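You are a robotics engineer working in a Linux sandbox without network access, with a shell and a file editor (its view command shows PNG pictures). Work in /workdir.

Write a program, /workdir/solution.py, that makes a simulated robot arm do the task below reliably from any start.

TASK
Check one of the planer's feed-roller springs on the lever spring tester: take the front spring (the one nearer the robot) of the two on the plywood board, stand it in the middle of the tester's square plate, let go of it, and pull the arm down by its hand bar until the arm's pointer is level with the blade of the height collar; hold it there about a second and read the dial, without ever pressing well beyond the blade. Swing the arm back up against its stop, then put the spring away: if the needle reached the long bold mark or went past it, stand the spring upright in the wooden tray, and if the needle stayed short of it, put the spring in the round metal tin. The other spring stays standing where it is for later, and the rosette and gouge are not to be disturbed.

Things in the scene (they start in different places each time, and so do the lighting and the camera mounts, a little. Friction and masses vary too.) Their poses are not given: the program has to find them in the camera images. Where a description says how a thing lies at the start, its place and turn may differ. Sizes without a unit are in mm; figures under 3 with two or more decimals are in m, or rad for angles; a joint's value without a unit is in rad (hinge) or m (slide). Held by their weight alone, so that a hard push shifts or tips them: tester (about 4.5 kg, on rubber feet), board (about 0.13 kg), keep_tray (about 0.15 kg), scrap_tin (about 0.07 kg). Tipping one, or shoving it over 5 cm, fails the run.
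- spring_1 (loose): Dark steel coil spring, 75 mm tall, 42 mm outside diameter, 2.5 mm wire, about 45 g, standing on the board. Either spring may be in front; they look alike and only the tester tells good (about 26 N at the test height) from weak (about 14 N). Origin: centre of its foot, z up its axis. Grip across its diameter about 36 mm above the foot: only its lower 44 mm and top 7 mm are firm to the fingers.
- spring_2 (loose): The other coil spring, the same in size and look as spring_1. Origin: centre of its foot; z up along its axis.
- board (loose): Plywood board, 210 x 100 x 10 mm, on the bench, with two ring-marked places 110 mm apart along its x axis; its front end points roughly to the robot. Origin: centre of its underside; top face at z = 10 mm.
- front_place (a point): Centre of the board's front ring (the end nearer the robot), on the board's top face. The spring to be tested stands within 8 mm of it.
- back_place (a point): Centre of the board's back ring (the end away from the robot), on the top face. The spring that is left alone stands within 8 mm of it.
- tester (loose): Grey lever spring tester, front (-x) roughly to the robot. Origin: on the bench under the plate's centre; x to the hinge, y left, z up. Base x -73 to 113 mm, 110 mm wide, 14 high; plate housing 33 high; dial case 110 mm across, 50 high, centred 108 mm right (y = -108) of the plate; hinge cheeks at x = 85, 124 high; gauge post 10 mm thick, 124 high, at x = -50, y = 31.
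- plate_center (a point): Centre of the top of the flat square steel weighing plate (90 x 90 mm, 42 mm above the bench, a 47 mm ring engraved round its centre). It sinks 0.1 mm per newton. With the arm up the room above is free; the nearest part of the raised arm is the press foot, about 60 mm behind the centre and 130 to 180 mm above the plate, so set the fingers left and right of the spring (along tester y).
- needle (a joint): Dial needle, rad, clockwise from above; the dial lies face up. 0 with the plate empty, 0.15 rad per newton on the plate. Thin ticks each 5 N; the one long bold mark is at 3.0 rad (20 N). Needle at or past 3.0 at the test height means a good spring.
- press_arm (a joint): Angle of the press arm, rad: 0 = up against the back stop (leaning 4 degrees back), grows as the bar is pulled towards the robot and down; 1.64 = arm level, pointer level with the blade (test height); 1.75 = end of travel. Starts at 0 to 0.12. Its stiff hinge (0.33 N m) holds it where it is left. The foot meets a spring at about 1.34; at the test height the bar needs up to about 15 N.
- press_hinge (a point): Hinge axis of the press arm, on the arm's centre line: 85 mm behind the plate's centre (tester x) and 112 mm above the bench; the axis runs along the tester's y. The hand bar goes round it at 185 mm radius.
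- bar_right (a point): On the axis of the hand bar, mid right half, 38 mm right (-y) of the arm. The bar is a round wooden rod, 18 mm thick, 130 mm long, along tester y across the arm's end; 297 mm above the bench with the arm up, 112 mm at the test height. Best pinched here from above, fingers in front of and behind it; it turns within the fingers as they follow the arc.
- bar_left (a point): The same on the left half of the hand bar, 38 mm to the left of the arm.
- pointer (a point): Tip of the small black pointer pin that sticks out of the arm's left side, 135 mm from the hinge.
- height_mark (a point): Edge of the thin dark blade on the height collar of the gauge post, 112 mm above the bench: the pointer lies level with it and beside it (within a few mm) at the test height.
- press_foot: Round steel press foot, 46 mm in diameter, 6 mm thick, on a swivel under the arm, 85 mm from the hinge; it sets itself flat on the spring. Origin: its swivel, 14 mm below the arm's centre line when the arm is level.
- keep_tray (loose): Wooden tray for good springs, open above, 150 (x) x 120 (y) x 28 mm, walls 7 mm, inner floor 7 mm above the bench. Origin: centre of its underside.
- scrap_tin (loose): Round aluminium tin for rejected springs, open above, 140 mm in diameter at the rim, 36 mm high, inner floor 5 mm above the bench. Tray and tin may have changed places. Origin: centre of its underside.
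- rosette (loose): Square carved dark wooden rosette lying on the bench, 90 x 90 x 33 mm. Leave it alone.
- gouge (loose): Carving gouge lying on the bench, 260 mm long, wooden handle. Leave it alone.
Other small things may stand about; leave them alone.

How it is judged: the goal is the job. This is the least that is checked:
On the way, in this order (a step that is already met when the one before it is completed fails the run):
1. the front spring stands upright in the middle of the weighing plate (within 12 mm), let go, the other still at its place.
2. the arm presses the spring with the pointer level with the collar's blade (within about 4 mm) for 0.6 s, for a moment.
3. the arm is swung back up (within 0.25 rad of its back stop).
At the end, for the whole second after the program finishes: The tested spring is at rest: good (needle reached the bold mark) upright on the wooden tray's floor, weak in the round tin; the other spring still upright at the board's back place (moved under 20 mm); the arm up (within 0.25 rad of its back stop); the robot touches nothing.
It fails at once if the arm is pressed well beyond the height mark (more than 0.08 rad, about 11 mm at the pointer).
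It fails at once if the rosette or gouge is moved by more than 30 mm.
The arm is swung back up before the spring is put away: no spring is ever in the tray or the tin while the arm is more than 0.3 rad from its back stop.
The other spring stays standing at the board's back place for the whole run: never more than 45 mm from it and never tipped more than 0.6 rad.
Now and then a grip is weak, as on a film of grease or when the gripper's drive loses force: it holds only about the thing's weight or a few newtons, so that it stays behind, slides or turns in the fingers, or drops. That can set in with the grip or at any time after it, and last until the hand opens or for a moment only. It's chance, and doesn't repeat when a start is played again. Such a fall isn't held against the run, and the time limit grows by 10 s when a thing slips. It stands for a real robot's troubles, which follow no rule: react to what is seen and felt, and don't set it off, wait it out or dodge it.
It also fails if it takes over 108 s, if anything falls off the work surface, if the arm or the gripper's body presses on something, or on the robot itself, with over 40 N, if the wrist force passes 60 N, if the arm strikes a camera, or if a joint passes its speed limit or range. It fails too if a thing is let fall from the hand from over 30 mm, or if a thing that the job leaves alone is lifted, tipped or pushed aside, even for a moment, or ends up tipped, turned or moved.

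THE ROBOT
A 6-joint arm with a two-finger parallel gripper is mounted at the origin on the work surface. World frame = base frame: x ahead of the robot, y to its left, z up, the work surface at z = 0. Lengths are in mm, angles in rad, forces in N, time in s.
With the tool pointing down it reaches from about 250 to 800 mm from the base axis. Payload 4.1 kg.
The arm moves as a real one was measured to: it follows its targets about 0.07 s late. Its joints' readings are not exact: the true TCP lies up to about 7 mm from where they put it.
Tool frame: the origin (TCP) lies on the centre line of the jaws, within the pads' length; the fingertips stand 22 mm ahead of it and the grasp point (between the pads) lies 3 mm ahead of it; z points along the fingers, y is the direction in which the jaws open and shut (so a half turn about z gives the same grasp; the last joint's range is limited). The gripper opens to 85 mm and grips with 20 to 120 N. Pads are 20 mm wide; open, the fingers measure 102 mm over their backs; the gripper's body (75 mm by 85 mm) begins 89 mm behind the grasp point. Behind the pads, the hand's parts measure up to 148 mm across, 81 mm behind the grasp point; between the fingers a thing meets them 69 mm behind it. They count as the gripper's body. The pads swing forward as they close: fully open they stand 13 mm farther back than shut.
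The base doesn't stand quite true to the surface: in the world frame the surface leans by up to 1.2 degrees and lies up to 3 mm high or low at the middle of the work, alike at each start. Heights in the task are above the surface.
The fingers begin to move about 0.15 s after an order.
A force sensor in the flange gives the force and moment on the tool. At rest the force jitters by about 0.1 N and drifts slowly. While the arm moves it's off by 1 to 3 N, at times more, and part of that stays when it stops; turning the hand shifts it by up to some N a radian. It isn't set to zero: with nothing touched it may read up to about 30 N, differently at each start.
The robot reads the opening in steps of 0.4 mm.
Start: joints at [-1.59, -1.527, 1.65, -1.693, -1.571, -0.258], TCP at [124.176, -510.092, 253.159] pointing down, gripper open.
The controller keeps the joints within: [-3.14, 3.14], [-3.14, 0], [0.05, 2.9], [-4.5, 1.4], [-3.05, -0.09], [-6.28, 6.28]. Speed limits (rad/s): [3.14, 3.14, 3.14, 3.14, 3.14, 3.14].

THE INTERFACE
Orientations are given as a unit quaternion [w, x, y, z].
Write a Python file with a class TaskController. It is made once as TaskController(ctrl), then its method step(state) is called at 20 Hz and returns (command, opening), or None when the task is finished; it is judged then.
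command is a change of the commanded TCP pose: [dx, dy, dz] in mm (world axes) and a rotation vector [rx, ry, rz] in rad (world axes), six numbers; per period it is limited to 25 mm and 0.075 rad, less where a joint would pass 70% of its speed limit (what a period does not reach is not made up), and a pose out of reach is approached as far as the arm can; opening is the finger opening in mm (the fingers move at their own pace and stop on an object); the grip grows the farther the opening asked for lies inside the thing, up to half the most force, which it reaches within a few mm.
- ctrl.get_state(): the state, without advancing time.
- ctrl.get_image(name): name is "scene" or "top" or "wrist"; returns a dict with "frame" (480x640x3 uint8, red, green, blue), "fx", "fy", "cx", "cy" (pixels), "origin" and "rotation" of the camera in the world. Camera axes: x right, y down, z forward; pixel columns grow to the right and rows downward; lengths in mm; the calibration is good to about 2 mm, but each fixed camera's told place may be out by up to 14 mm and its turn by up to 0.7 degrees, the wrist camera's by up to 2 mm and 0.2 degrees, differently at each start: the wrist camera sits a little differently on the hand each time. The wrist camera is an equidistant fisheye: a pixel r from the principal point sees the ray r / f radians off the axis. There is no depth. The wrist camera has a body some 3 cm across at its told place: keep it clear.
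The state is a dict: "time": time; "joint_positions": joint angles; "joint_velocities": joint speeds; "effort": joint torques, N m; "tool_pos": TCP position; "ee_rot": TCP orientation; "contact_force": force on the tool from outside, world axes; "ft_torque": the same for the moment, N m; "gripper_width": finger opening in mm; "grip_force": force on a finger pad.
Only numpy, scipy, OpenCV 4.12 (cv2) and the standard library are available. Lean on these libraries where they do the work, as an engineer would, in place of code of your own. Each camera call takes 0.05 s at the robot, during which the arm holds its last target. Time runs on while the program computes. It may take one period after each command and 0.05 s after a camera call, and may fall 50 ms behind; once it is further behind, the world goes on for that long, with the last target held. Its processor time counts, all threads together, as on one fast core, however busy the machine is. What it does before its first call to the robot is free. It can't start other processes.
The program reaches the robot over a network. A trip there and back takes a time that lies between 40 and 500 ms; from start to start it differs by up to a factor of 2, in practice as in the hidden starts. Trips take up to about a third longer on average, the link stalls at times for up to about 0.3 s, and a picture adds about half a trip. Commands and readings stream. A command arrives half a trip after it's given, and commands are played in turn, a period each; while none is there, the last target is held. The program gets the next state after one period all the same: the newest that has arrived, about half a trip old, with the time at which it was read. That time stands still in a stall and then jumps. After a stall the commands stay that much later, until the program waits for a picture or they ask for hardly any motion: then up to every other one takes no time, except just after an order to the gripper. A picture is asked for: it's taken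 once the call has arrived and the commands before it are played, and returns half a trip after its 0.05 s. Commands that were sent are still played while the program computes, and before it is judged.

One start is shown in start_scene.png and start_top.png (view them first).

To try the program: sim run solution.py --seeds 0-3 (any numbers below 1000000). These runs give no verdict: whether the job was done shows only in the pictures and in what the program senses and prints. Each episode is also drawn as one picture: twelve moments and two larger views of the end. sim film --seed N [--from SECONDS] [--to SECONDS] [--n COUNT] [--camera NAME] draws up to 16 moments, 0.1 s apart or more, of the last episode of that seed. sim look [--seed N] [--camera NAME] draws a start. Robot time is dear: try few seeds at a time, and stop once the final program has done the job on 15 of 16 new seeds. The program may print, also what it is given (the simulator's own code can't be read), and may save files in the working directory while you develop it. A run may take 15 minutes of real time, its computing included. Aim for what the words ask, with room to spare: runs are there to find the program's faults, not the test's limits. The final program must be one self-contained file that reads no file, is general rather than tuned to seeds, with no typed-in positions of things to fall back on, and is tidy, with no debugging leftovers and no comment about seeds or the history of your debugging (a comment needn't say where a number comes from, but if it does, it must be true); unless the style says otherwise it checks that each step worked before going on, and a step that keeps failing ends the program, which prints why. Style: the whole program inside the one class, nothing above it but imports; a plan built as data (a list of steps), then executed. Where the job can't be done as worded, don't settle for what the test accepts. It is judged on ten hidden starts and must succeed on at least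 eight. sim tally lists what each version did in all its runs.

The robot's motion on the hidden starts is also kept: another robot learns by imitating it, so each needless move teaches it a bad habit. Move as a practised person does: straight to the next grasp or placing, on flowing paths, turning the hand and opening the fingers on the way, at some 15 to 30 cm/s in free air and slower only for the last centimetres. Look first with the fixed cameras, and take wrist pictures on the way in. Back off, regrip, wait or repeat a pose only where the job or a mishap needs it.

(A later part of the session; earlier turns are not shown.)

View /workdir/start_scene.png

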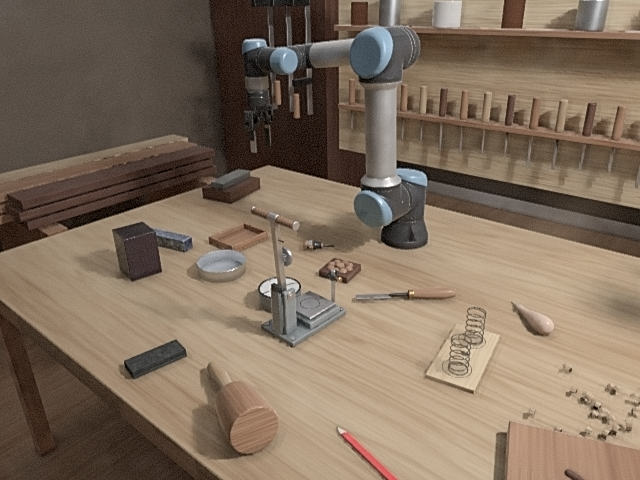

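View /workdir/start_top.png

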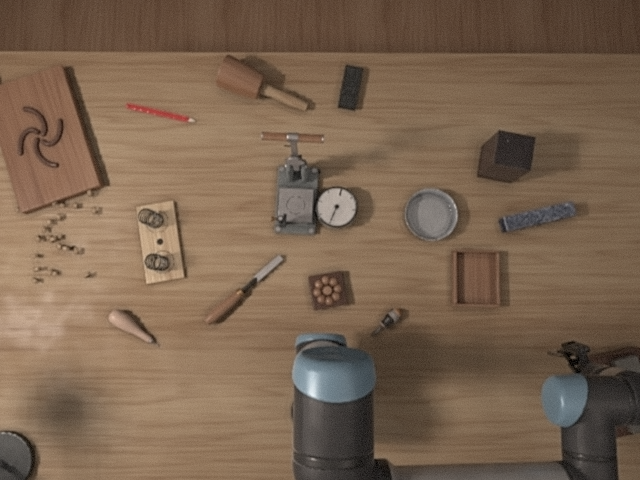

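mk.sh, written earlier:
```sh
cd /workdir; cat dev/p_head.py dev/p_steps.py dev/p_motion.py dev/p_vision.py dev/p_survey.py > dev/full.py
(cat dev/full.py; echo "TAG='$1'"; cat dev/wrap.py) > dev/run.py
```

```bash
cd /workdir; cat dev/mk.sh; wc -l dev/p_*.py solution.py; cat dev/p_head.py dev/p_steps.py
```

```bash
cd /workdir; cat dev/p_motion.py dev/p_vision.py
```

```bash
cd /workdir; cat dev/p_survey.py; sim tally
```

```text
cd /workdir; cat dev/p_head.py dev/p_steps.py dev/p_motion.py dev/p_vision.py dev/p_survey.py > dev/full.py
(cat dev/full.py; echo "TAG='$1'"; cat dev/wrap.py) > dev/run.py
   100 dev/p_head.py
   122 dev/p_motion.py
   359 dev/p_steps.py
    91 dev/p_survey.py
   369 dev/p_vision.py
  1037 solution.py
  2078 total
import cv2
import numpy as np
from scipy.ndimage import gaussian_filter1d, maximum_filter, median_filter
from scipy.optimize import least_squares
from scipy.spatial.transform import Rotation


class TaskController:
    """Tests the front spring on the lever tester and puts it away by the dial's reading.

    Lengths are in mm, angles in rad. A pose is (x, y, z, yaw, pitch, roll) in the world, and a
    spring is (middle, axis). The plan's steps are generators that yield one command per period.
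    """

    PERIOD = 0.05
    SPEED, ACCELERATION, TURN_RATE = 290.0, 750.0, 1.4
    ATTEMPTS, LAST_RETRY = 4, 95.0
    UP = np.array([0.0, 0.0, 1.0])

    SPRING_HALF, SPRING_WIDTH = 37.5, 42.0
    SPRING_PINCH, BAR_PINCH = 37.0, 15.5   # openings that grip firmly, and lightly enough for the bar to turn
    AJAR = 62.0
    CARRY_HEIGHT = 185.0
    GOOD_MATCH, SURE_MATCH = 0.45, 0.55
    MARGIN = 200

    # In the tester's frame. The dial's zero is a direction about z; readings run clockwise from it.
    PLATE = np.array([0.0, 0.0, 42.0])
    DIAL = np.array([0.0, -108.0, 46.4])
    DIAL_ZERO, BOLD_MARK, DIAL_PER_NEWTON, SINK_PER_NEWTON = 2.79, 3.0, 0.15, 0.1
    HINGE = np.array([85.0, 0.0, 112.0])
    ARM_LENGTH, BAR_WIDTH, BAR_GRIP_Y = 185.0, 18.0, -38.0
    ARM_STOP, ARM_PLUMB, ARM_UNLOADED, ARM_LEVEL = 0.0, 0.07, 1.3, 1.64

    CAMERA = np.array([73.7, -24.0, -166.4])   # the wrist camera's told place in the tool frame
    # The gripper's outline in the wrist picture at openings of 16 and 85 mm, in pixels.
    GRIPPER_OUTLINE = np.array([
        [(130, 480), (140, 415), (268, 338), (316, 332), (328, 272), (347, 272), (354, 345), (358, 396), (388, 396),
         (392, 365), (382, 320), (381, 272), (394, 272), (428, 330), (470, 335), (630, 395), (640, 480)],
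        [(90, 480), (120, 420), (148, 358), (218, 345), (260, 280), (281, 280), (268, 375), (338, 405), (478, 398),
         (484, 380), (438, 315), (440, 278), (460, 278), (530, 342), (595, 345), (700, 440), (700, 480)]])

    class Mishap(Exception):
        """A step's check did not pass."""

    def __init__(self, ctrl):
        cv2.setNumThreads(1)
        self.ctrl = ctrl
        self.state = ctrl.get_state()
        self.pos = np.array(self.state["tool_pos"], float)
        self.rot = Rotation.from_quat(self.state["ee_rot"], scalar_first=True)
        self.opening = 85.0
        self.paused = False
        self.resting_force = np.array(self.state["contact_force"], float)
        self.things = {}            # poses seen from above
        self.tester = None          # the tester's pose, refined by wrist pictures
        self.bench = None           # a pose whose xy plane is the bench's top
        self.aligned = False        # whether a wrist picture has corrected the view from above
        self.spring = None          # where the loose spring is; None when it has to be looked for
        self.in_hand = None         # the held spring in the tool frame
        self.jaw_error = 0.0        # where the wrist camera sees the middle of the jaws, along tool y
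        self.arm = self.ARM_PLUMB   # the press arm's angle
        self.hold = None            # how the hand holds the bar, while it does
        self.good = None

        # Each step: what it does, how, and the step to go back to after a mishap.
        plan = [
            ("look over the bench", self.survey, "look over the bench"),
            ("pick up the front spring", self.pick_spring, "pick up the front spring"),
            ("stand it on the plate", self.stand_on_plate, "pick up the front spring"),
            ("check it on the way to the bar", self.check_on_plate, "pick up the front spring"),
            ("press to the blade and read the dial", self.press, "press to the blade and read the dial"),
            ("swing the arm up", self.swing_up, "swing the arm up"),
            ("pick up the tested spring", self.pick_tested_spring, "pick up the tested spring"),
            ("put it away", self.put_away, "pick up the tested spring"),
        ]
        self.commands = self.execute(plan)

    def step(self, state):
        self.state = state
        return next(self.commands, None)

    def execute(self, plan):
        names = [name for name, _, _ in plan]
        failures = dict.fromkeys(names, 0)
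        index = 0
        while index < len(plan):
            name, action, again = plan[index]
            try:
                yield from action() or ()
                index += 1
            except self.Mishap as mishap:
                failures[name] += 1
                if failures[name] == self.ATTEMPTS or self.state["time"] > self.LAST_RETRY:
                    print(f"Giving up, could not {name}: {mishap}.")
                    return
                print(f"Mishap in '{name}': {mishap}.")
                index = names.index(again)
        print("Done: the spring is in the", "tray." if self.good else "tin.")

    # ------------------------------------------------------------------ steps with the spring

    def survey(self):
        self.things = self.find_things(self.picture("top"))
        self.tester = self.bench = self.things["tester"].copy()
        self.spring = self.things["front spring"][:3] + (10 + self.SPRING_HALF) * self.UP, self.UP

    def pick_spring(self):
        """Takes the spring upright in the fingers, from wherever it is."""
        if self.has_spring():
            return
        if self.spring is None:
            yield from self.search_spring()
        if self.spring[1][2] < 0.9:
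            yield from self.grasp_spring()
            yield from self.stand_on_board()
        yield from self.grasp_spring()

    def pick_tested_spring(self):
        if self.spring is None and not self.has_spring():
            yield from self.search_spring()
        if not self.is_put_away():
            yield from self.pick_spring()

    def has_spring(self):
        return self.opening == self.SPRING_PINCH and self.holds()

    def grasp_spring(self):
        (middle, axis), self.spring = self.spring, None
        if not 250 < np.hypot(*middle[:2]) < 800:
            raise self.Mishap("the spring is out of reach")
        rot = self.choose_grasp(middle, axis)
        look = middle + rot.apply([25, -8, -100])
        yield from self.travel(look, rot, fingers=[(0.3, max(self.opening, self.AJAR))])
        stands = axis[2] > 0.9
        doubt, spread = (22, (2.5, 0.02 if stands else 0.1)) if self.aligned else (32, (7, 0.015))
        seen, axis, match = self.see_spring(self.picture("wrist"), middle, axis, doubt, spread)
        if match < self.GOOD_MATCH:
            raise self.Mishap("the spring is not where it was expected")
        if not self.aligned:
            self.align(seen - middle)
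        grasp = seen + rot.apply([0, -self.jaw_error, 0 if stands else -5])
        yield from self.move(grasp + rot.apply([0, 0, -85]), grasp, rot=rot, turn=(0, 0.4), landing=(10, 80),
                             fingers=[(0, self.AJAR), (0.96, self.SPRING_PINCH)])
        if not (yield from self.grip(self.SPRING_WIDTH)):
            yield from self.release(self.SPRING_WIDTH)
            raise self.Mishap("the fingers have no firm hold of the spring")
        self.in_hand = self.to_hand(rot, seen - grasp, axis)

    def stand_on_plate(self):
        yield from self.carry(self.world(self.tester, [-20, 25, self.CARRY_HEIGHT]))
        pic = self.picture("wrist")
        self.see_tester(pic, 18)
        self.bench = self.tester
        self.align(self.world(self.tester, self.DIAL) - self.world(self.things["tester"], self.DIAL))
        self.see_held_spring(pic)
        yield from self.set_upright(self.world(self.tester, self.PLATE), 2)

    def check_on_plate(self):
        (middle, axis), self.spring = self.spring, None
        pic = yield from self.look_at_bar()
        seen, axis, match = self.see_spring(pic, middle, axis, 14, (1.5, 0.015))
        if match < 0.7 * self.GOOD_MATCH:
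            raise self.Mishap("the spring does not stand on the plate")
        self.spring = np.r_[seen[:2], middle[2]], axis
        off_centre = np.linalg.norm(self.local(self.tester, seen)[:2])
        if off_centre > 8:
            raise self.Mishap(f"the spring stands {off_centre:.0f} mm off the plate's middle")

    def put_away(self):
        if self.is_put_away():
            return
        home, depth = (self.things["tray"], 7) if self.good else (self.things["tin"], 5)
        floor = np.r_[home[:2], self.bench_height(home) + depth]
        yield from self.carry(floor + 100 * self.UP)
        self.see_held_spring(self.picture("wrist"))
        if self.good:
            yield from self.set_upright(floor, 3.5)
        else:
            yield from self.set_down(floor, 3.5)
        yield from self.move(self.pos + 100 * self.UP)
        middle, axis, match = self.see_spring(self.picture("wrist"), *self.spring, 10, (4, 0.02))
        self.spring = middle, axis
        if match < self.GOOD_MATCH:
            yield from self.search_spring()
        if not self.is_put_away():
            raise self.Mishap("the spring is not in its place")

    def is_put_away(self):
        if self.spring is None:
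            return False
        middle, axis = self.spring
        if self.good:
            return axis[2] > 0.97 and np.all(abs(self.local(self.things["tray"], middle)[:2]) < (58, 43))
        return np.linalg.norm(middle[:2] - self.things["tin"][:2]) < 55

    def carry(self, target, rot=None):
        """Takes the held spring to the target, by default turning the camera to the robot's side."""
        if rot is None:
            x, y, _ = self.rot.apply([1, 0, 0])
            rot = Rotation.from_euler("z", self.tester[3] + np.pi - np.arctan2(y, x)) * self.rot
        yield from self.travel(target, rot, carrying=True)

    def set_upright(self, place, margin):
        if self.rot.apply(self.in_hand[1])[2] < 0.97:
            yield from self.stand_on_board()
            raise self.Mishap("the spring turned in the fingers")
        yield from self.set_down(place, margin)

    def stand_on_board(self):
        """Stands a spring that is held askew on the board's front place, tilting the hand to suit."""
        board = self.things["board"]
        place = np.r_[self.world(board, [-60, 0, 0])[:2], self.bench_height(board) + 10]
        upright = Rotation.align_vectors(self.UP, self.rot.apply(self.in_hand[1]))[0] * self.rot
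        turns = [Rotation.from_euler("z", a) * upright for a in np.arange(24) * np.pi / 12]
        usual = self.hand_down(board[3] + np.pi)
        rot = self.clearest(place + self.SPRING_HALF * self.UP, turns, usual)
        yield from self.carry(place + 150 * self.UP, rot)
        self.see_held_spring(self.picture("wrist"))
        yield from self.set_down(place, 5)
        yield from self.move(self.pos + self.rot.apply([0, 0, -75]))

    def set_down(self, place, margin):
        """Lowers the held spring to `margin` above the place, feels for the touch and lets go."""
        middle, axis = self.rot.apply(self.in_hand)
        lowest = self.SPRING_HALF * axis[2] + 0.5 * self.SPRING_WIDTH * np.hypot(*axis[:2])
        stands = axis[2] > 0.9
        foot = middle - np.r_[self.SPRING_HALF * axis[:2] * stands, lowest]
        target = place - foot + margin * self.UP
        above = np.r_[target[:2], max(target[2], self.pos[2] - 20)]
        yield from self.move(above, target, landing=(8, 55), carrying=True)
        # The readings come late, so the target never runs far ahead of them: that limits the force.
        for _ in range(50):
            height = self.state["tool_pos"][2]
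            if height < target[2] + 4 and self.push()[2] > 3:
                yield self.command(np.r_[self.pos[:2], height])
                break
            if height < target[2] - margin - 3:
                break
            lead = min(height, target[2]) - self.pos[2]
            yield self.command(self.pos - np.clip(1.6 - lead, 0, 0.4) * self.UP)
        yield from self.release(self.SPRING_WIDTH)
        self.spring = (place + self.SPRING_HALF * self.UP, self.UP) if stands else (place + lowest * self.UP, axis)

    def search_spring(self):
        """Looks for a spring that got away: first from about here, then over the rest of the work."""
        here = self.local(self.tester, self.pos)
        others = [(x, y, 260) for x, y in ((-40, 130), (-40, -130), (-40, 330), (-40, -350), (-170, 0))]
        stations = [(min(here[0], 0) - 25, here[1], 240), *sorted(others, key=lambda p: np.linalg.norm(p - here))]
        for station in self.world(self.tester, stations):
            yield from self.travel(station, self.hand_down(self.tester[3] + np.pi), fingers=[(0, 85)])
            self.spring = self.spot_spring(self.picture("wrist"))
            # A spring that rolls is followed until it is seen twice in the same place.
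            for _ in range(6):
                if self.spring is None:
                    break
                before, self.spring = self.spring, self.spot_spring(self.picture("wrist"), self.spring)
                if self.spring is not None and np.linalg.norm(self.spring[0] - before[0]) < 3:
                    return
        self.spring = None
        raise self.Mishap("the spring is nowhere to be seen")

    # ------------------------------------------------------------------ steps with the press arm

    def bar_point(self, angle, longer=0.0, sideways=0.0):
        return self.HINGE + (self.ARM_LENGTH + longer) * self.arm_direction(angle) + [0, self.BAR_GRIP_Y + sideways, 0]

    def look_at_bar(self, doubt=0.1):
        """Brings the open fingers above the hand bar and measures the arm's angle from there."""
        above = self.world(self.tester, self.bar_point(self.arm) + 45 * self.UP)
        rot = self.hand_down(self.tester[3] - np.pi / 2)
        if self.pos[2] < above[2] - 100:
            via = self.world(self.tester, [(0, 0, 170), (-40, -20, 345)])
            yield from self.move(*via, above, rot=rot, turn=(0.17, 1))
        else:
            yield from self.move(above, rot=rot)
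        pic = self.picture("wrist")
        self.see_arm(pic, np.arange(max(self.arm - doubt, -0.02), min(self.arm + doubt, 1.77), 0.008))
        return pic

    def take_bar(self):
        """Pinches the bar; a grip that has failed is first eased and given up."""
        if self.hold is not None:
            if self.holds() and self.hold["angle"] > self.ARM_UNLOADED:
                yield from self.swing(self.ARM_UNLOADED)
            self.arm = self.hold["angle"]
            yield from self.release(self.BAR_WIDTH)
            self.hold = None
            yield from self.look_at_bar(0.7)
        rot = self.hand_down(self.tester[3] - np.pi / 2)
        frame = self.tester + np.r_[rot.apply([0, -self.jaw_error, -2]), 0, 0, 0]
        self.hold = {"frame": frame, "angle": self.arm, "give": np.zeros(2), "climbed": 0.0}
        grasp = self.world(frame, self.bar_point(self.arm))
        yield from self.move(grasp + 32 * self.UP, grasp, rot=rot, turn=(0, 0.6), landing=(8, 80),
                             fingers=[(0.65, self.BAR_PINCH)])
        if not (yield from self.grip(self.BAR_WIDTH)):
            raise self.Mishap("the fingers have no firm hold of the bar")

    def swing(self, angle, landing=(15, 60)):
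        """Leads the bar along its arc, giving way to forces along the arm and along the bar."""
        hold, start = self.hold, self.hold["angle"]
        distance = np.linspace(0, abs(angle - start) * self.ARM_LENGTH + 1e-3, 200)
        limit = np.where(distance > distance[-1] - landing[0], landing[1], 160)
        for turned in np.diff(self.timing(distance, limit), prepend=0) / self.ARM_LENGTH:
            force = self.push() @ self.axes(hold["frame"])
            if not self.holds():
                raise self.Mishap("the bar slipped out of the fingers")
            if angle > start and np.linalg.norm(force) > 40:
                raise self.Mishap("the arm resists too much")
            strain = np.array([force @ self.arm_direction(hold["angle"]), force[1]])
            hold["give"] += 0.28 * self.PERIOD * (strain - np.clip(strain, -4, 4))
            hold["angle"] += np.copysign(turned, angle - start)
            # The turning bar rolls on a pad: up it late on the way down, and down it for most of the way up.
            if hold["angle"] > 1.1 if angle > start else 0.55 < hold["angle"] < 1.5:
                hold["climbed"] += np.copysign(turned, angle - start) * 0.47 * self.BAR_WIDTH
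            point = self.bar_point(hold["angle"], *hold["give"]) - hold["climbed"] * self.UP
            yield self.command(self.world(hold["frame"], point))

    def press(self):
        """Pulls the arm down to level, corrects it by what the camera measures, and holds it there."""
        yield from self.take_bar()
        yield from self.swing(self.ARM_LEVEL, landing=(35, 75))
        reading = yield from self.read_tester()
        for _ in range(4):
            if self.hold["climbed"] > 20:
                raise self.Mishap("the bar slides in the fingers")
            if abs(self.arm - self.ARM_LEVEL) > 0.012:
                yield from self.swing(self.ARM_LEVEL)
                reading = yield from self.read_tester()
            if abs(self.arm - self.ARM_LEVEL) < 0.016:
                yield from self.wait(lambda: False, 0.4)
                reading = yield from self.read_tester()
                if abs(self.arm - self.ARM_LEVEL) < 0.016:
                    break
        else:
            raise self.Mishap("the pointer does not stay level with the blade")
        force = reading / self.DIAL_PER_NEWTON
        if force < 5:
            raise self.Mishap("the dial shows no spring under the foot")
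        self.good = reading >= self.BOLD_MARK
        print(f"The dial shows {force:.1f} N with the arm at {self.arm:.3f}: a {'good' if self.good else 'weak'} spring.")

    def read_tester(self):
        """Measures the arm's angle while the bar is held low, and returns the needle's."""
        yield from self.wait(lambda: False, 0.15)
        pic = self.picture("wrist")
        sunk = max(self.read_needle(pic), 0) / self.DIAL_PER_NEWTON * self.SINK_PER_NEWTON
        self.see_arm(pic, self.hold["angle"] + np.arange(-0.35, 0.08, 0.008), sunk)
        self.hold["climbed"] += (self.hold["angle"] - self.arm) * self.ARM_LENGTH
        self.hold["angle"] = self.arm
        return self.read_needle(pic)

    def swing_up(self):
        if self.hold is None or not self.holds():
            yield from self.take_bar()
        # Leaning a little towards the hinge keeps the tester on its feet, where a pull would drag it.
        thrust = self.push() @ self.axes(self.tester) @ self.arm_direction(self.hold["angle"])
        self.hold["give"][0] += np.clip((thrust - 5) / 12, -1, 0)
        yield from self.swing(self.ARM_STOP, landing=(8, 50))
        yield from self.wait(self.has_arrived, 1.0)
        if not self.holds():
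            raise self.Mishap("the bar slipped out of the fingers")
        yield from self.release(self.BAR_WIDTH)
        self.arm, self.hold = self.ARM_STOP, None

    # ------------------------------------------------------------------ the lie of the land

    def align(self, shift):
        """Moves all that was seen from above by the error that a wrist picture shows in it."""
        for pose in self.things.values():
            pose[:3] += shift
        if not self.aligned:
            self.tester[:3] += shift
        self.aligned = True

    def bench_height(self, point):
        normal = self.axes(self.bench)[:, 2]
        return self.bench[2] - (point[:2] - self.bench[:2]) @ normal[:2] / normal[2]

    def floor_height(self, point):
        """The height of what a spring would rest on at this spot."""
        point = np.r_[point[:2], self.tester[2]]
        tester, board, tray, tin = (self.local(pose, point)[:2] for pose in
                                    (self.tester, self.things["board"], self.things["tray"], self.things["tin"]))
        levels = ((np.all(abs(tester) < 47), self.PLATE[2]), (np.linalg.norm(tester - self.DIAL[:2]) < 55, 50),
                  (np.all(abs(tester - (20, 0)) < (93, 55)), 14), (np.all(abs(board) < (105, 50)), 10),
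                  (np.all(abs(tray) < (75, 60)), 7), (np.linalg.norm(tin) < 70, 5))
        return self.bench_height(point) + next((height for inside, height in levels if inside), 0)

    def obstacles(self):
        """Points on the tester with its arm up, the other spring, and the rims of tray and tin."""
        def block(*ranges):
            grid = np.meshgrid(*(np.linspace(a, b, int(b - a) // 12 + 2) for a, b in ranges))
            return np.reshape(grid, (3, -1)).T

        def ring(centre, radius):
            return self.circle(centre, radius, 40, None)[0]

        tester = [block((-73, 113), (-55, 55), (14, 14)), block((-48, 48), (-48, 48), (42, 42)),
                  block((70, 105), (-25, 25), (14, 124)), block((-72, -38), (18, 55), (100, 124)),
                  block((-55, -45), (26, 36), (14, 100)), block((56, 100), (-23, 23), (172, 222)),
                  block((70, 105), (-8, 8), (124, 297)), block((68, 107), (-65, 65), (288, 306)),
                  ring([*self.DIAL[:2], 50], 55), ring([*self.DIAL[:2], 50], 30)]
        tray = block((-75, 75), (-60, 60), (28, 28))
        tray = tray[np.any(abs(tray[:, :2]) > (70, 55), axis=1)]
        other = np.vstack([ring([0, 0, z], 21) for z in range(10, 90, 15)])
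        return np.vstack([self.world(self.tester, np.vstack(tester)), self.world(self.things["tray"], tray),
                          self.world(self.things["tin"], ring([0, 0, 36], 70)),
                          self.world(self.things["back spring"], other)])

    def clearest(self, grasp, choices, usual):
        """Of the hand's turns that leave room around it at `grasp`, the one nearest the usual."""
        points = self.obstacles() - grasp
        points = points[np.linalg.norm(points, axis=1) < 420]
        # Boxes (centre, half size) in the tool frame: fingers, linkage, body, camera, wrist joints.
        boxes = np.array([[(0, 0, -15), (11, 42, 30)], [(0, 0, -65), (19, 72, 22)],
                          [(0, 0, -166), (39, 45, 80)], [self.CAMERA, (18, 18, 18)],
                          [(0, 0, -300), (110, 110, 55)]])

        def merit(rot):
            gaps = abs(rot.inv().apply(points)[:, None] - boxes[:, 0]) - boxes[:, 1]
            return gaps.max(axis=2).min(initial=10) - 4 * (rot * usual.inv()).magnitude()

        return max(choices, key=merit)

    def choose_grasp(self, middle, axis):
        """A standing spring is taken from above, a lying one slantwise so that it can be turned up."""
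        usual = self.hand_down(self.tester[3] + np.pi)
        if axis[2] > 0.9:
            choices = [self.hand_down(self.tester[3] + np.pi + a) * Rotation.from_euler("y", -lean)
                       for a in np.arange(-6, 7) * np.pi / 12 for lean in (0, 0.25)]
        else:
            choices = [self.hand_down(np.arctan2(foot[1], foot[0])) * Rotation.from_euler("y", lean + np.arcsin(foot[2]))
                       for foot in (axis, -axis) for lean in (0.62, 0.75)]
        return self.clearest(middle, choices, usual)

    def travel(self, target, rot, **options):
        """Moves to a pose above the work: up from where the hand is, and round the raised press arm."""
        start, end = self.local(self.tester, [self.pos, target])
        via = []
        turn = (0.0, 1.0)
        if start[2] > 270 and start[0] > 40 and abs(start[1]) < 80:
            via += [(*start[:2], 350), (-45, start[1] / 2, 350)]
            turn = (0.07, 0.85)
        elif start[2] < self.CARRY_HEIGHT - 30 and np.linalg.norm(end[:2] - start[:2]) > 50:
            via.append((*start[:2], self.CARRY_HEIGHT + 10))
            turn = (0.2, 1.0)
        for gate in np.sign(end[1] - start[1]) * np.array([-125, 125]):
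            if min(start[1], end[1]) < gate < max(start[1], end[1]):
                x = start[0] + (end[0] - start[0]) * (gate - start[1]) / (end[1] - start[1])
                if x > 0:
                    via.append((-5, gate, max(self.CARRY_HEIGHT - 15, min(start[2], end[2]))))
        via = list(self.world(self.tester, np.reshape(via, (-1, 3))))
        halfway = ((via[-1] if via else self.pos) + target) / 2
        if np.linalg.norm(target - self.pos) > 550:
            halfway[:2] *= max(1, 400 / np.linalg.norm(halfway[:2]))
            via.append(np.r_[halfway[:2], max(halfway[2], 225)])
        yield from self.move(*via, target, rot=rot, turn=turn, **options)
```

```text
    # ------------------------------------------------------------------ motion

    def command(self, pos=None, rot=None):
        """The command that takes the target to the given pose; by default it stays."""
        pos = self.pos if pos is None else np.array(pos, float)
        rot = self.rot if rot is None else rot
        change = np.r_[pos - self.pos, (rot * self.rot.inv()).as_rotvec()]
        self.pos, self.rot = pos, rot
        return change, self.opening

    def catch_up(self):
        """After a pause, takes the resting hand's pose as the target: the robot may have cut commands short."""
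        if self.paused:
            self.state = self.ctrl.get_state()
            if np.abs(self.state["joint_velocities"]).max() < 0.005:
                self.pos = np.array(self.state["tool_pos"], float)
                self.rot = Rotation.from_quat(self.state["ee_rot"], scalar_first=True)
        self.paused = False

    @staticmethod
    def hand_down(yaw):
        """Fingers down, with the wrist camera on the side that `yaw` points to."""
        return Rotation.from_euler("xz", [np.pi, yaw])

    def timing(self, distance, limit):
        """Distance covered after each period, from rest to rest under a speed limit along the way."""
        energy = np.array(limit, float) ** 2
        energy[[0, -1]] = 0
        gain = 2 * self.ACCELERATION * distance
        energy = np.minimum.accumulate(energy - gain) + gain
        energy = np.minimum.accumulate((energy + gain)[::-1])[::-1] - gain
        speed = np.sqrt(np.maximum(energy, 1e-6))
        time = np.r_[0, np.cumsum(2 * np.diff(distance) / (speed[1:] + speed[:-1]))]
        covered = np.interp(np.arange(-1, time[-1] / self.PERIOD + 2) * self.PERIOD, time, distance)
        return np.r_[np.convolve(covered, [0.25, 0.5, 0.25], "valid")[1:-1], distance[-1]]

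    def move(self, *points, rot=None, turn=(0.0, 1.0), fingers=(), landing=None, carrying=False):
        """One flowing move by way of the points, with the corners rounded.

        The hand turns during the share `turn` of the way, `fingers` lists (share, opening), and
        `landing` is (length, speed) of a slow last stretch. The move stops with a mishap if the
        hand meets something or loses the spring it is `carrying`.
        """
        self.catch_up()
        corners = np.array([self.pos, *points], float)
        path = [corners[:1]]
        t = np.linspace(0, 1, 200)[:, None]
        for before, corner, after in zip(corners, corners[1:], corners[2:]):
            a, b = (corner + (p - corner) * min(0.5, 130 / (np.linalg.norm(p - corner) + 1e-6))
                    for p in (before, after))
            path.append((1 - t) ** 2 * a + 2 * t * (1 - t) * corner + t ** 2 * b)
        path = np.vstack(path + [corners[-1:]])
        along = np.r_[0, np.cumsum(np.linalg.norm(np.diff(path, axis=0), axis=1))]
        length = max(along[-1], 0.1)
        distance = np.linspace(0, length, int(length) + 8)

        def at(s):
            return np.column_stack([np.interp(s, along, axis) for axis in path.T])

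        def turned(s):
            share = np.clip((s / length - turn[0]) / (turn[1] - turn[0]), 0, 1)
            return share * share * (3 - 2 * share)

        start = self.rot
        twist = np.zeros(3) if rot is None else (rot * start.inv()).as_rotvec()
        bend = np.linalg.norm(np.gradient(np.gradient(at(distance), distance, axis=0), distance, axis=0), axis=1)
        limit = np.minimum(self.SPEED, np.sqrt(1.5 * self.ACCELERATION / (bend + 1e-6)))
        # Tilting the hand asks more of the joints than turning it about the vertical.
        turning = np.linalg.norm(twist * [2, 2, 1]) * np.gradient(turned(distance), distance)
        limit = np.minimum(limit, self.TURN_RATE / (turning + 1e-9))
        if landing:
            limit = np.where(distance > length - landing[0], np.minimum(limit, landing[1]), limit)
        covered = self.timing(distance, limit)

        def go(s):
            return self.command(at([s])[0], Rotation.from_rotvec(twist * turned(s)) * start)

        strain = np.linalg.norm(self.push())
        for before, s in zip(np.r_[0, covered], covered):
            if carrying and not self.holds():
                for share in (0.7, 1.1, 1.25):
                    yield go(min(before + share * (s - before), length))
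                raise self.Mishap("the spring slipped out of the fingers")
            if np.linalg.norm(self.push()) > strain + 28:
                yield self.command(self.state["tool_pos"] + 4 * self.push() / np.linalg.norm(self.push()))
                raise self.Mishap("the hand met something")
            for share, opening in fingers:
                if s >= share * length:
                    self.opening = opening
            yield go(s)

    def push(self):
        """The force on the hand, less what the sensor read when the hand last rested free."""
        return self.state["contact_force"] - self.resting_force

    def has_arrived(self):
        return np.linalg.norm(self.state["tool_pos"] - self.pos) < 3

    def wait(self, done, timeout):
        """Holds still until `done()` or for `timeout` seconds; returns whether it came true."""
        for _ in range(round(timeout / self.PERIOD)):
            if done():
                return True
            yield self.command()
        return done()

    def grip(self, width):
        """Waits for the closing fingers; returns whether they press firmly on a thing of this width."""
        def firm():
            return abs(self.state["gripper_width"] - width) < 4 and self.state["grip_force"] > 12

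        return (yield from self.wait(firm, 1.4))

    def holds(self):
        """Whether something keeps the fingers from closing as far as they were told to."""
        return self.state["grip_force"] > 4 or self.state["gripper_width"] > self.opening + 0.8

    def release(self, width):
        self.opening = self.AJAR
        if not (yield from self.wait(lambda: self.state["gripper_width"] > width + 3, 2.5)):
            raise self.Mishap("the fingers do not open")

    # ------------------------------------------------------------------ pictures

    def picture(self, camera):
        pic = dict(self.ctrl.get_image(camera))
        self.state = self.ctrl.get_state()
        if self.hold is None:
            self.resting_force = np.array(self.state["contact_force"], float)
            self.paused = True
        pic["axes"] = Rotation.from_quat(pic["rotation"], scalar_first=True).as_matrix()
        pic["fisheye"] = camera == "wrist"
        pic["colour"] = cv2.GaussianBlur(pic["frame"].astype(np.float32), (0, 0), 0.7)
        light = cv2.cvtColor(pic["colour"], cv2.COLOR_RGB2GRAY)
        level = np.median(light[::4, ::4])
        pic["light"] = light / level
        pic["warmth"] = (pic["colour"][..., 0] - pic["colour"][..., 2]) / level
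        hidden = np.zeros(light.shape, np.uint8)
        if pic["fisheye"]:
            shut, wide = self.GRIPPER_OUTLINE
            cv2.fillPoly(hidden, [(shut + (wide - shut) * (self.state["gripper_width"] - 16) / 69).astype(np.int32)], 1)
        pic["hidden"] = hidden > 0
        return pic

    @staticmethod
    def project(pic, points):
        ray = (np.asarray(points, float) - pic["origin"]) @ pic["axes"]
        if pic["fisheye"]:
            radius = np.hypot(ray[..., 0], ray[..., 1]) + 1e-9
            scale = np.arctan2(radius, ray[..., 2]) / radius
        else:
            scale = 1 / ray[..., 2]
        return ray[..., :2] * scale[..., None] * [pic["fx"], pic["fy"]] + [pic["cx"], pic["cy"]]

    @staticmethod
    def sample(image, pixels):
        return cv2.remap(image, pixels.astype(np.float32), None, cv2.INTER_LINEAR, borderMode=cv2.BORDER_REPLICATE)

    @staticmethod
    def axes(pose):
        return Rotation.from_euler("ZYX", pose[3:6]).as_matrix()

    def world(self, pose, points):
        return np.asarray(points, float) @ self.axes(pose).T + pose[:3]

    def local(self, pose, points):
        return (np.asarray(points, float) - pose[:3]) @ self.axes(pose)

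    # ------------------------------------------------------------------ edge models
    # An outline is (points, tangents, kind). Kinds: "step" is brighter on the tangent's left
    # seen from above, "edge" may be brighter on either side, "line" is a thin dark line.

    @staticmethod
    def circle(centre, radius, count, kind):
        angle = np.linspace(0, 2 * np.pi, count, endpoint=False)
        out = np.column_stack([np.cos(angle), np.sin(angle), np.zeros(count)])
        return centre + radius * out, np.cross([0, 0, 1], out), kind

    @staticmethod
    def segment(a, b, count, kind):
        along = np.subtract(b, a)
        return np.linspace(a, b, count), np.tile(along / np.linalg.norm(along), (count, 1)), kind

    def dial_direction(self, reading):
        angle = self.DIAL_ZERO - np.asarray(reading)
        return np.stack([np.cos(angle), np.sin(angle), 0 * angle], -1)

    def tester_outlines(self, sunk=0.0):
        """Dial face, engraved ring, plate edges, dial marks and collar blade in the tester's frame."""
        top = self.PLATE[2] - sunk
        outlines = [self.circle(self.DIAL, 49.9, 60, "step"), self.circle([0, 0, top], 23.4, 40, "line")]
        for side in (-44.4, 44.4):
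            outlines.append(self.segment((side, -39, top), (side, 39, top), 12, "edge"))
            outlines.append(self.segment((-39, side, top), (39, side, top), 12, "edge"))
        for reading in np.arange(7) * 0.75:
            out = self.dial_direction(reading)
            inner, count = (33, 5) if reading == self.BOLD_MARK else (42, 2)
            outlines.append(self.segment(self.DIAL + inner * out, self.DIAL + 46 * out, count, "line"))
        for a, b, count in (((-71.8, 19.5), (-71.8, 33), 6), ((-70, 17.3), (-39, 17.3), 8),
                            ((-37.1, 19.5), (-37.1, 23), 3), ((-70, 34.8), (-64, 34.8), 4)):
            outlines.append(self.segment((*a, 112.5), (*b, 112.5), count, "edge"))
        return outlines

    def arm_direction(self, angle):
        return np.array([-np.sin(angle - self.ARM_PLUMB), 0, np.cos(angle - self.ARM_PLUMB)])

    def arm_outlines(self, angle, eye):
        """Edges of the press arm's beam and hand bar in the tester's frame, as seen from `eye` on its right."""
        out, left = self.arm_direction(angle), np.array([0.0, 1.0, 0.0])
        upper = np.cross(left, out)
        corners = (-7.1 * upper - 6.1 * left, 8.3 * upper - 6.1 * left, 8.3 * upper + 6.1 * left)
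        outlines = [self.segment(self.HINGE + 10 * out + c, self.HINGE + 165 * out + c, 32, "edge") for c in corners]
        bar = self.HINGE + self.ARM_LENGTH * out
        facing = (eye - bar) * [1, 0, 1]
        facing /= np.linalg.norm(facing)
        side = np.cross(left, facing)
        for offset in (-8.6 * side, 8.6 * side):
            outlines.append(self.segment(bar + offset - 61 * left, bar + offset - 14 * left, 12, "edge"))
        arc = np.linspace(-0.8, 0.8, 7)[:, None]
        for y, radius in ((-65.4, -9.3), (-65.4, 9.3), (-62.5, 9.3), (-11.5, 10.7), (11.5, 10.7)):
            outlines.append((bar + y * left + radius * (np.cos(arc) * facing + np.sin(arc) * side),
                             np.cos(arc) * side - np.sin(arc) * facing, "edge"))
        return outlines

    def placed(self, pose, outlines):
        """The outlines in the world: all their points, tangents and kinds."""
        points, tangents = (np.vstack([o[k] for o in outlines]) for k in (0, 1))
        kinds = np.concatenate([[o[2]] * len(o[0]) for o in outlines])
        return self.world(pose, points), tangents @ self.axes(pose).T, kinds

    def edge_responses(self, pic, model, guess, reach):
        """How well the picture shows each model point's edge at offsets along its normal."""
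        points, tangents, kinds = model(guess)
        pixels = self.project(pic, points)
        along = self.project(pic, points + tangents) - pixels
        along /= np.linalg.norm(along, axis=1, keepdims=True)
        normals = along[:, ::-1] * [1, -1]
        offsets = np.arange(-reach - 3, reach + 3.1, 0.5)
        light, warmth = (np.mean([self.sample(image, (pixels + k * along)[:, None] + offsets[:, None] * normals[:, None])
                                  for k in (-2, 0, 2)], axis=0) for image in (pic["light"], pic["warmth"]))
        slope, curve, tint = (gaussian_filter1d(profile, 1.6, axis=1, order=order)
                              for profile, order in ((light, 1), (light, 2), (warmth, 1)))
        kinds = kinds[:, None]
        response = np.select([kinds == "step", kinds == "edge"], [slope / 0.02, np.hypot(slope, tint) / 0.007], curve / 0.003)
        column, row = np.clip(pixels, 0, [639, 479]).astype(int).T
        response[pic["hidden"][row, column] | (np.minimum(row, column) < 5) | (column > 634)] = 0
        return pixels, normals, offsets[6:-6], response[:, 6:-6]

    def search_edges(self, pic, model, guess, ranges):
        """Tries a grid of changes {parameter: values} and returns the best guess."""
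        points, tangents, kinds = model(guess)
        pixels = self.project(pic, points)
        along = self.project(pic, points + tangents) - pixels
        normals = along[:, ::-1] * [1, -1] / np.linalg.norm(along, axis=1, keepdims=True)
        changes = np.array(np.meshgrid(*ranges.values())).reshape(len(ranges), -1).T
        shifts = [(self.project(pic, model(guess + 1e-3 * np.eye(len(guess))[k])[0]) - pixels) * 1e3 for k in ranges]
        tried = (pixels + np.tensordot(changes, shifts, 1)).astype(np.float32)
        left, middle, right = (self.sample(pic["light"], tried + (k * normals).astype(np.float32)) for k in (2.5, 0, -2.5))
        score = np.select([kinds == "step", kinds == "edge"], [(left - right) / 0.2, abs(left - right) / 0.2],
                          (np.minimum(left, right) - middle) / 0.04)
        best = np.array(guess, float)
        best[list(ranges)] += changes[np.clip(score, 0, 2).sum(axis=1).argmax()]
        return best

    def fit_edges(self, pic, model, guess, spread, reaches):
        """Fits the model's parameters, each within about `spread` of the guess.

        Returns them and, for each model point, whether it lies on an edge of the picture.
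        """
        spread = np.array(spread, float)
        found = np.array(guess, float)
        for reach in reaches:
            pixels, normals, offsets, response = self.edge_responses(pic, model, found, reach)
            inner = response[:, 1:-1]
            peaks = (inner > 1) & (inner >= response[:, :-2]) & (inner >= response[:, 2:])
            seen = peaks.any(axis=1)
            best = (peaks * inner * np.exp(-0.5 * (offsets[1:-1] / reach) ** 2)).argmax(axis=1) + 1
            before, peak, after = (response[np.arange(len(best)), best + k] for k in (-1, 0, 1))
            gap = offsets[best] + 0.25 * (before - after) / np.minimum(before - 2 * peak + after, -1e-6)
            slopes = np.column_stack([100 * ((self.project(pic, model(found + 0.01 * d)[0]) - pixels) * normals).sum(axis=1)
                                      for d in np.diag(spread)])
            change = np.zeros(len(found))
            for _ in range(8):
                weight = seen / (1 + ((gap - slopes @ change) / (reach / 4)) ** 2) / 0.7
                change = np.linalg.lstsq(np.vstack([slopes * weight[:, None], np.eye(len(found))]),
                                         np.r_[gap * weight, (guess - found) / spread], rcond=None)[0]
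            found += change * spread
        return found, seen & (abs(gap - slopes @ change) < 0.8)

    def see_tester(self, pic, doubt):
        """Refines the tester's pose from a wrist picture; it may be off by `doubt` mm so far."""
        outlines = self.tester_outlines()

        def model(pose):
            return self.placed(pose, outlines)

        shifts = np.linspace(-doubt, doubt, int(doubt) // 2 * 2 + 1)
        guess = self.search_edges(pic, model, self.tester, {0: shifts, 1: shifts, 3: np.linspace(-1, 1, 7) * doubt / 350})
        pose, on_edge = self.fit_edges(pic, model, guess, [5, 5, 6, 0.03, 0.012, 0.012], (6, 4, 3, 2.5))
        self.note("tester", pic, pose, on_edge)
        if on_edge.mean() < 0.3:
            raise self.Mishap("the tester is not where it was expected")
        self.tester = pose

    def see_arm(self, pic, angles, sunk=0.0):
        """Measures the press arm's angle, one of about `angles`, together with the tester's pose."""
        eye = self.local(self.tester, pic["origin"])
        fixed = self.tester_outlines(sunk)
        self.tester, _ = self.fit_edges(pic, lambda pose: self.placed(pose, fixed), self.tester,
                                        [3, 3, 3, 0.008, 0.008, 0.008], (5, 3))

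        def arm(angle):
            return self.placed(self.tester, self.arm_outlines(angle, eye))

        def support(angle):
            return np.minimum(self.edge_responses(pic, arm, angle, 1)[3].max(axis=1), 3).sum()

        def model(x):
            return self.placed(x[:6], fixed + self.arm_outlines(x[6], eye))

        found, on_edge = self.fit_edges(pic, model, np.r_[self.tester, max(angles, key=support)],
                                        [2, 2, 2, 0.005, 0.005, 0.005, 0.03], (5, 4, 3, 2.5))
        on_arm = on_edge[sum(len(o[0]) for o in fixed):]
        self.note("arm", pic, found, on_edge, on_arm)
        if on_arm.sum() < 18:
            raise self.Mishap("the press arm is not to be seen")
        self.tester, self.arm = found[:6], found[6]

    def read_needle(self, pic):
        """The needle's angle from the dial's zero."""
        readings = np.arange(-0.4, 2 * np.pi - 0.4, 0.01)
        rays = self.dial_direction(readings)[:, None] * np.arange(10, 29)[:, None] + self.DIAL + [0, 0, 2.5]
        light = self.sample(pic["light"], self.project(pic, self.world(self.tester, rays)))
        darkness = np.median(np.minimum(np.roll(light, 25, 0), np.roll(light, -25, 0)) - light, axis=1) / np.median(light)
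        darkness = gaussian_filter1d(darkness, 3, mode="wrap")
        if darkness.max() < 0.1:
            raise self.Mishap("the needle is not to be seen")
        return readings[darkness.argmax()]

    # ------------------------------------------------------------------ finding a spring

    def coil(self, middle, axis, phase):
        """The wire's centre line: a closed turn, five open turns, a closed turn."""
        turns = np.linspace(-3.5, 3.5, 169)
        across = np.cross(axis, [0.6, 0.64, 0.48])
        across /= np.linalg.norm(across)
        angle = (phase + 2 * np.pi * turns)[:, None]
        height = np.interp(turns, [-3.5, -2.5, 2.5, 3.5], [-36.2, -35.3, 35.3, 36.2])[:, None]
        return middle + height * axis + 19.75 * (np.cos(angle) * across + np.sin(angle) * np.cross(axis, across))

    @staticmethod
    def detail(image):
        return cv2.GaussianBlur(image, (0, 0), 0.9) - cv2.GaussianBlur(image, (0, 0), 4)

    def draw_coil(self, pic, wire, corner, size, scale):
        canvas = np.zeros((3 * size[1], 3 * size[0]), np.uint8)
        line = np.round(((self.project(pic, wire) - corner) * 3 + 1) * 16).astype(np.int32)
        cv2.polylines(canvas, [line], False, 255, max(1, round(3 * 2.5 * scale)), cv2.LINE_8, 4)
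        canvas = cv2.resize(canvas, tuple(size), interpolation=cv2.INTER_AREA)
        return self.detail(cv2.GaussianBlur(canvas.astype(np.float32), (0, 0), 0.8))

    def wire_map(self, pic):
        """Fine dark detail in the picture and where it is not hidden, both with a margin all round."""
        if "wire" not in pic:
            dark = np.clip(-self.detail(np.log(pic["colour"][..., 0] + 40)), -0.2, 0.2)
            pic["wire"] = np.pad(dark * ~pic["hidden"], self.MARGIN), np.pad(~pic["hidden"], self.MARGIN)
        return pic["wire"]

    def crop(self, image, corner, size):
        x, y = np.maximum(corner + self.MARGIN, 0)
        return image[y:y + size[1], x:x + size[0]]

    def coil_window(self, pic, middle, axis):
        """Corner and size of the patch that the coil fills, and the pixels per mm there."""
        pixels = self.project(pic, self.coil(middle, axis, 0))
        corner = pixels.min(axis=0).astype(int) - 10
        return corner, pixels.max(axis=0).astype(int) + 10 - corner, pic["fx"] / np.linalg.norm(middle - pic["origin"])

    def slide_coil(self, pic, middle, axis, phase, doubt):
        """Slides a drawn coil sideways by up to `doubt` mm: (score, middle, phase) of the best match."""
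        corner, size, scale = window = self.coil_window(pic, middle, axis)
        reach = int(doubt * scale) + 1
        area = self.crop(self.wire_map(pic)[0], corner - reach, size + 2 * reach)
        if area.shape[::-1] != tuple(size + 2 * reach):
            return 0.0, middle, phase
        drawn = self.draw_coil(pic, self.coil(middle, axis, phase), *window)
        _, score, _, (x, y) = cv2.minMaxLoc(cv2.matchTemplate(area, drawn, cv2.TM_CCORR))
        score /= np.linalg.norm(drawn) * np.linalg.norm(area[y:y + size[1], x:x + size[0]]) + 1e-9
        slopes = self.project(pic, middle + np.eye(3)[:2]) - self.project(pic, middle)
        return score, middle + [*np.linalg.solve(slopes.T, [x - reach, y - reach]), 0], phase

    def see_spring(self, pic, middle, axis, doubt, spread):
        """Matches a drawn coil to the picture, within `doubt` mm sideways of `middle`.

        `spread` is how far height and lean may differ from the guess. Returns the spring's
        middle, its axis and the match's correlation.
        """
        phases = np.arange(8) * np.pi / 4
        if doubt > 8:
            _, middle, _ = max((self.slide_coil(pic, middle, axis, p, doubt) for p in phases[::2]), key=lambda m: m[0])
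        sight = (middle - pic["origin"]) / (middle - pic["origin"])[2]
        score, middle, phase = max((self.slide_coil(pic, middle + k * spread[0] * sight, axis, p, 5)
                                    for p in phases for k in (-1, 0, 1)), key=lambda m: m[0])
        if score <= 0:
            return middle, axis, 0.0
        window = self.coil_window(pic, middle, axis)
        dark, visible = (self.crop(image, *window[:2]) for image in self.wire_map(pic))
        seen = dark[visible] / (np.linalg.norm(dark[visible]) + 1e-9)
        leans = np.linalg.svd(axis[None])[2][1:]

        def spring(x):
            leaning = axis + x[4:] @ leans * 0.03
            return middle + x[:3] * [1, 1, 0] + 3 * x[2] * sight, leaning / np.linalg.norm(leaning), phase + 0.4 * x[3]

        def misfit(x):
            drawn = self.draw_coil(pic, self.coil(*spring(x)), *window)[visible]
            return np.r_[drawn / (np.linalg.norm(drawn) + 1e-9) - seen,
                         0.05 * x[2] * 3 / spread[0], 0.05 * x[4:] * 0.03 / spread[1]]

        def slopes(x):
            return np.column_stack([(misfit(x + d) - misfit(x - d)) / 0.6 for d in 0.3 * np.eye(6)])

        fit = least_squares(misfit, np.zeros(6), slopes, max_nfev=8, ftol=2e-3)
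        middle, axis, phase = spring(fit.x)
        drawn = abs(self.draw_coil(pic, self.coil(middle, axis, phase), *window))
        in_view = min(1.0, drawn[visible].sum() / (0.7 * drawn.sum() + 1e-9))
        self.note("spring", pic, middle, axis, in_view, 1 - fit.cost)
        return middle, axis * np.copysign(1, axis[2]), (1 - fit.cost) * in_view

    def best_spring(self, pic, guesses, doubt, spread):
        """Tries many guesses (middle, axis) quickly and the most promising ones with care."""
        tried = [(*self.slide_coil(pic, middle, axis, phase, doubt)[:2], axis)
                 for middle, axis in guesses for phase in np.arange(3) * 2 * np.pi / 3]
        tried.sort(key=lambda m: -m[0])
        return max((self.see_spring(pic, middle, axis, 5, spread) for _, middle, axis in tried[:5]), key=lambda m: m[2])

    @staticmethod
    def to_hand(rot, offset, axis):
        """A spring in the tool frame. Its ends look alike: the one nearer the wrist counts as the top."""
        offset, axis = rot.inv().apply([offset, axis])
        return offset, -np.copysign(1, axis[2]) * axis

    def see_held_spring(self, pic):
        """Measures how the spring sits in the fingers, where it may have slid or turned."""
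        rot = Rotation.from_quat(self.state["ee_rot"], scalar_first=True)
        pos = pic["origin"] - rot.apply(self.CAMERA)
        middle, axis = rot.apply(self.in_hand)
        found = self.see_spring(pic, pos + middle, axis, 5, (5, 0.15))
        if found[2] < 0.6:
            jaws = rot.apply([0, 1, 0])
            guesses = [(pos + middle - slid * self.UP, Rotation.from_rotvec(turn * jaws).apply(axis))
                       for slid in range(0, 45, 10) for turn in np.arange(-8, 9) * 0.18]
            found = max(found, self.best_spring(pic, guesses, 15, (5, 0.15)), key=lambda m: m[2])
        if found[2] > self.GOOD_MATCH:
            self.in_hand = self.to_hand(rot, found[0] - pos, found[1])
            self.jaw_error = np.clip(self.in_hand[0][1], -3, 3)

    def spot_spring(self, pic, last=None):
        """Finds the loose spring, standing or lying, anywhere in a wrist picture; None if it is not there."""
        if last is not None:
            middle, axis, match = self.see_spring(pic, *last, 5, (3, 0.05))
            if match > self.SURE_MATCH:
                return middle, axis
        wire = cv2.morphologyEx(np.log(pic["colour"][..., 0] + 40), cv2.MORPH_BLACKHAT, np.ones((7, 7)))
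        density = cv2.GaussianBlur(np.clip(wire - 0.08, 0, 0.25) * ~pic["hidden"], (0, 0), 13)
        rows, columns = np.nonzero((density == maximum_filter(density, 41)) & (density > 0.01))
        other = self.things["back spring"][:3] + (10 + self.SPRING_HALF) * self.UP
        solid = self.obstacles()
        stances = [(self.SPRING_HALF, self.UP)]
        stances += [(self.SPRING_WIDTH / 2, np.array([np.cos(a), np.sin(a), 0])) for a in np.arange(16) * np.pi / 16]
        best = None, None, self.SURE_MATCH
        for k in np.argsort(-density[rows, columns])[:14]:
            x, y = (columns[k] - pic["cx"]) / pic["fx"], (rows[k] - pic["cy"]) / pic["fy"]
            off_axis = np.hypot(x, y)
            ray = pic["axes"] @ np.r_[np.sinc(off_axis / np.pi) * np.array([x, y]), np.cos(off_axis)]

            def at_height(z):
                return pic["origin"] + ray * (z - pic["origin"][2]) / ray[2]

            too_far = -ray[2] * 560 < pic["origin"][2] - 30
            if too_far or np.linalg.norm(at_height(other[2]) - other) < 30:
                continue
            floor = self.floor_height(at_height(self.floor_height(at_height(50)) + 30))
            found = self.best_spring(pic, [(at_height(floor + h), axis) for h, axis in stances], 22, (6, 0.12))
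            is_free = np.linalg.norm(solid - found[0], axis=1).min() > 14 and np.linalg.norm(found[0] - other) > 30
            if found[2] > best[2] and is_free:
                best = found
            if best[2] > 0.7:
                break
        return None if best[0] is None else best[:2]
```

```text
    # ------------------------------------------------------------------ the view from above

    def find_things(self, pic):
        """Poses of the tester, tin, tray and board, from maps of the bench at their heights."""
        cell = 3.0
        x, y = np.meshgrid(np.arange(100, 850, cell), np.arange(-650, 650, cell), indexing="ij")
        in_reach = (np.hypot(x, y) > 250) & (np.hypot(x, y) < 820)
        kx, ky = np.meshgrid(*[np.arange(-36, 37) * cell] * 2, indexing="ij")
        radius = np.hypot(kx, ky)

        def plan(image, height):
            return self.sample(image, self.project(pic, np.dstack([x, y, np.full_like(x, height)])))

        def against_bench(image):
            small = cv2.resize(image, None, fx=1 / 8, fy=1 / 8, interpolation=cv2.INTER_AREA)
            return image - cv2.resize(median_filter(small, 15), image.shape[::-1])

        def contrast(image, inside, outside):
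            return cv2.filter2D(image, -1, (inside / inside.sum() - outside / outside.sum()).astype(np.float32))

        def peak(score, yaw=0.0):
            best = np.unravel_index(np.where(in_reach, score, -np.inf).argmax(), score.shape)
            return score[best], np.array([x[best], y[best], 0, yaw, 0, 0])

        def turned(u, v, yaw):
            return u * np.cos(yaw) + v * np.sin(yaw), v * np.cos(yaw) - u * np.sin(yaw)

        red, green, blue = cv2.split(np.log(pic["colour"] + 8))
        light = (red + green + blue) / 3
        shade = against_bench(light)
        grey = np.clip(against_bench(blue - red) / 0.3, 0, 1)
        found = {}

        # The dial is a pale disc with a dark hub and a dark rim all round; the grey base lies beside it.
        face = plan(light, self.DIAL[2])
        sector = np.arctan2(ky, kx) // (np.pi / 4) % 8
        marks = [contrast(face, (sector == k) & (abs(radius - 40) < 6), (sector == k) & (abs(radius - 53) < 2.5))
                 for k in range(8)] + [contrast(face, abs(radius - 20) < 8, radius < 5)]
        greyness = plan(grey, 25)
        score, dial = peak(np.min(marks, axis=0) * cv2.blur(greyness, (23, 23)))
        near = np.hypot(x - dial[0], y - dial[1]) < 210

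        def base_cover(yaw):
            u, v = turned(x[near] - dial[0], y[near] - dial[1], yaw)
            return greyness[near][(abs(u - 20) < 93) & (abs(v + self.DIAL[1]) < 55)].mean()

        dial[3] = max(np.arange(-1, 1, 0.025), key=base_cover)
        tester = np.r_[self.world(dial, [0, -self.DIAL[1], 0]), dial[3:]]
        found["tester"] = score / 0.1, tester

        # The tin is the other grey disc, and not a dark one.
        score = contrast(greyness, radius < 66, abs(radius - 80) < 6)
        score += np.minimum(cv2.blur(plan(shade, 25), (31, 31)) + 0.35, 0) * 2
        score[(np.hypot(x - dial[0], y - dial[1]) < 100) | (np.hypot(x - tester[0], y - tester[1]) < 110)] = 0
        score, tin = peak(score)
        found["tin"] = score / 0.5, tin

        # The tray is a rectangle redder and darker than the bench.
        wood = plan(np.clip(against_bench(red - green) / 0.12, -1, 1) - 0.5 * np.clip(shade / 0.3, -1, 1), 28)

        def tray_at(yaw):
            u, v = turned(kx, ky, yaw)
            outside = np.maximum(abs(u) - 75, abs(v) - 60)
            return peak(contrast(wood, abs(outside + 12) < 12, abs(outside - 8) < 6), yaw)

        score, tray = max(map(tray_at, np.arange(-1.5, 1.6, 0.15)), key=lambda m: m[0])
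        found["tray"] = score / 0.35, tray

        # The board shows as two dark coils 110 mm apart with a dot between them.
        wire = cv2.morphologyEx(light, cv2.MORPH_BLACKHAT, cv2.getStructuringElement(cv2.MORPH_ELLIPSE, (11, 11)))
        coils = contrast(np.mean([plan(wire, z) for z in (15, 45, 80)], axis=0), abs(radius - 19) < 4, abs(radius - 42) < 4)
        loose = cv2.dilate(coils, np.ones((5, 5)))
        dot = np.clip(contrast(plan(light, 10), abs(radius - 15) < 3, radius < 5), 0, 0.5)

        def board_at(yaw):
            half = np.round(55 / cell * np.array([np.cos(yaw), np.sin(yaw)])).astype(int)
            front, back = np.roll(loose, half, (0, 1)), np.roll(loose, -half, (0, 1))
            return peak(np.minimum(front, back) + 0.1 * (front + back) + 0.3 * dot, yaw)

        score, board = max(map(board_at, np.arange(-1.2, 1.2, 0.06)), key=lambda m: m[0])
        found["board"] = score / 0.15, board
        for name, end in (("front spring", -55), ("back spring", 55)):
            place = self.world(board, [end, 0, 0])
            score, pose = peak(np.where(np.hypot(x - place[0], y - place[1]) < 14, coils, 0))
            found[name] = score / 0.08, pose
        self.note("things", pic, found)
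        for name, (score, _) in found.items():
            if score < 1:
                raise self.Mishap(f"the {name} is not to be seen from above")
        return {name: pose for name, (_, pose) in found.items()}

versions 1-1: 16 runs
version 2, dev/cap2.py: 4 runs, on seeds 0-3; peak wrist force 3 N, highest fall 0 mm, largest shift of a thing to be left alone 0 mm
version 3, dev/run.py: 1 runs, on seeds 1; peak wrist force 20 N, highest fall 0 mm, largest shift of a thing to be left alone 0 mm
version 4, dev/run.py: 2 runs, on seeds 0-1; peak wrist force 44 N, highest fall 0 mm, largest shift of a thing to be left alone 0 mm
version 5, dev/run.py: 4 runs, on seeds 2-5; peak wrist force 44 N, highest fall 0 mm, largest shift of a thing to be left alone 0 mm
version 6, dev/cal.py: 2 runs, on seeds 2-3; peak wrist force 29 N, highest fall 0 mm, largest shift of a thing to be left alone 0 mm
version 7, dev/rund.py: 3 runs, on seeds 6-8; peak wrist force 67 N, highest fall 87 mm, largest shift of a thing to be left alone 0 mm
version 8, dev/rund.py: 2 runs, on seeds 6-7; peak wrist force 23 N, highest fall 63 mm, largest shift of a thing to be left alone 0 mm
version 9, dev/rund.py: 4 runs, on seeds 6,9-11; peak wrist force 35 N, highest fall 104 mm, largest shift of a thing to be left alone 0 mm
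version 10, dev/run.py: 5 runs, on seeds 9,12-15; peak wrist force 55 N, highest fall 0 mm, largest shift of a thing to be left alone 0 mm
version 11, dev/run.py: 2 runs, on seeds 13-14; peak wrist force 20 N, highest fall 0 mm, largest shift of a thing to be left alone 0 mm
version 12, dev/rund.py: 3 runs, on seeds 13,15-16; peak wrist force 23 N, highest fall 0 mm, largest shift of a thing to be left alone 0 mm
version 13, dev/rund.py: 4 runs, on seeds 13-16; peak wrist force 25 N, highest fall 0 mm, largest shift of a thing to be left alone 0 mm
The program as it stands hasn't run.
```

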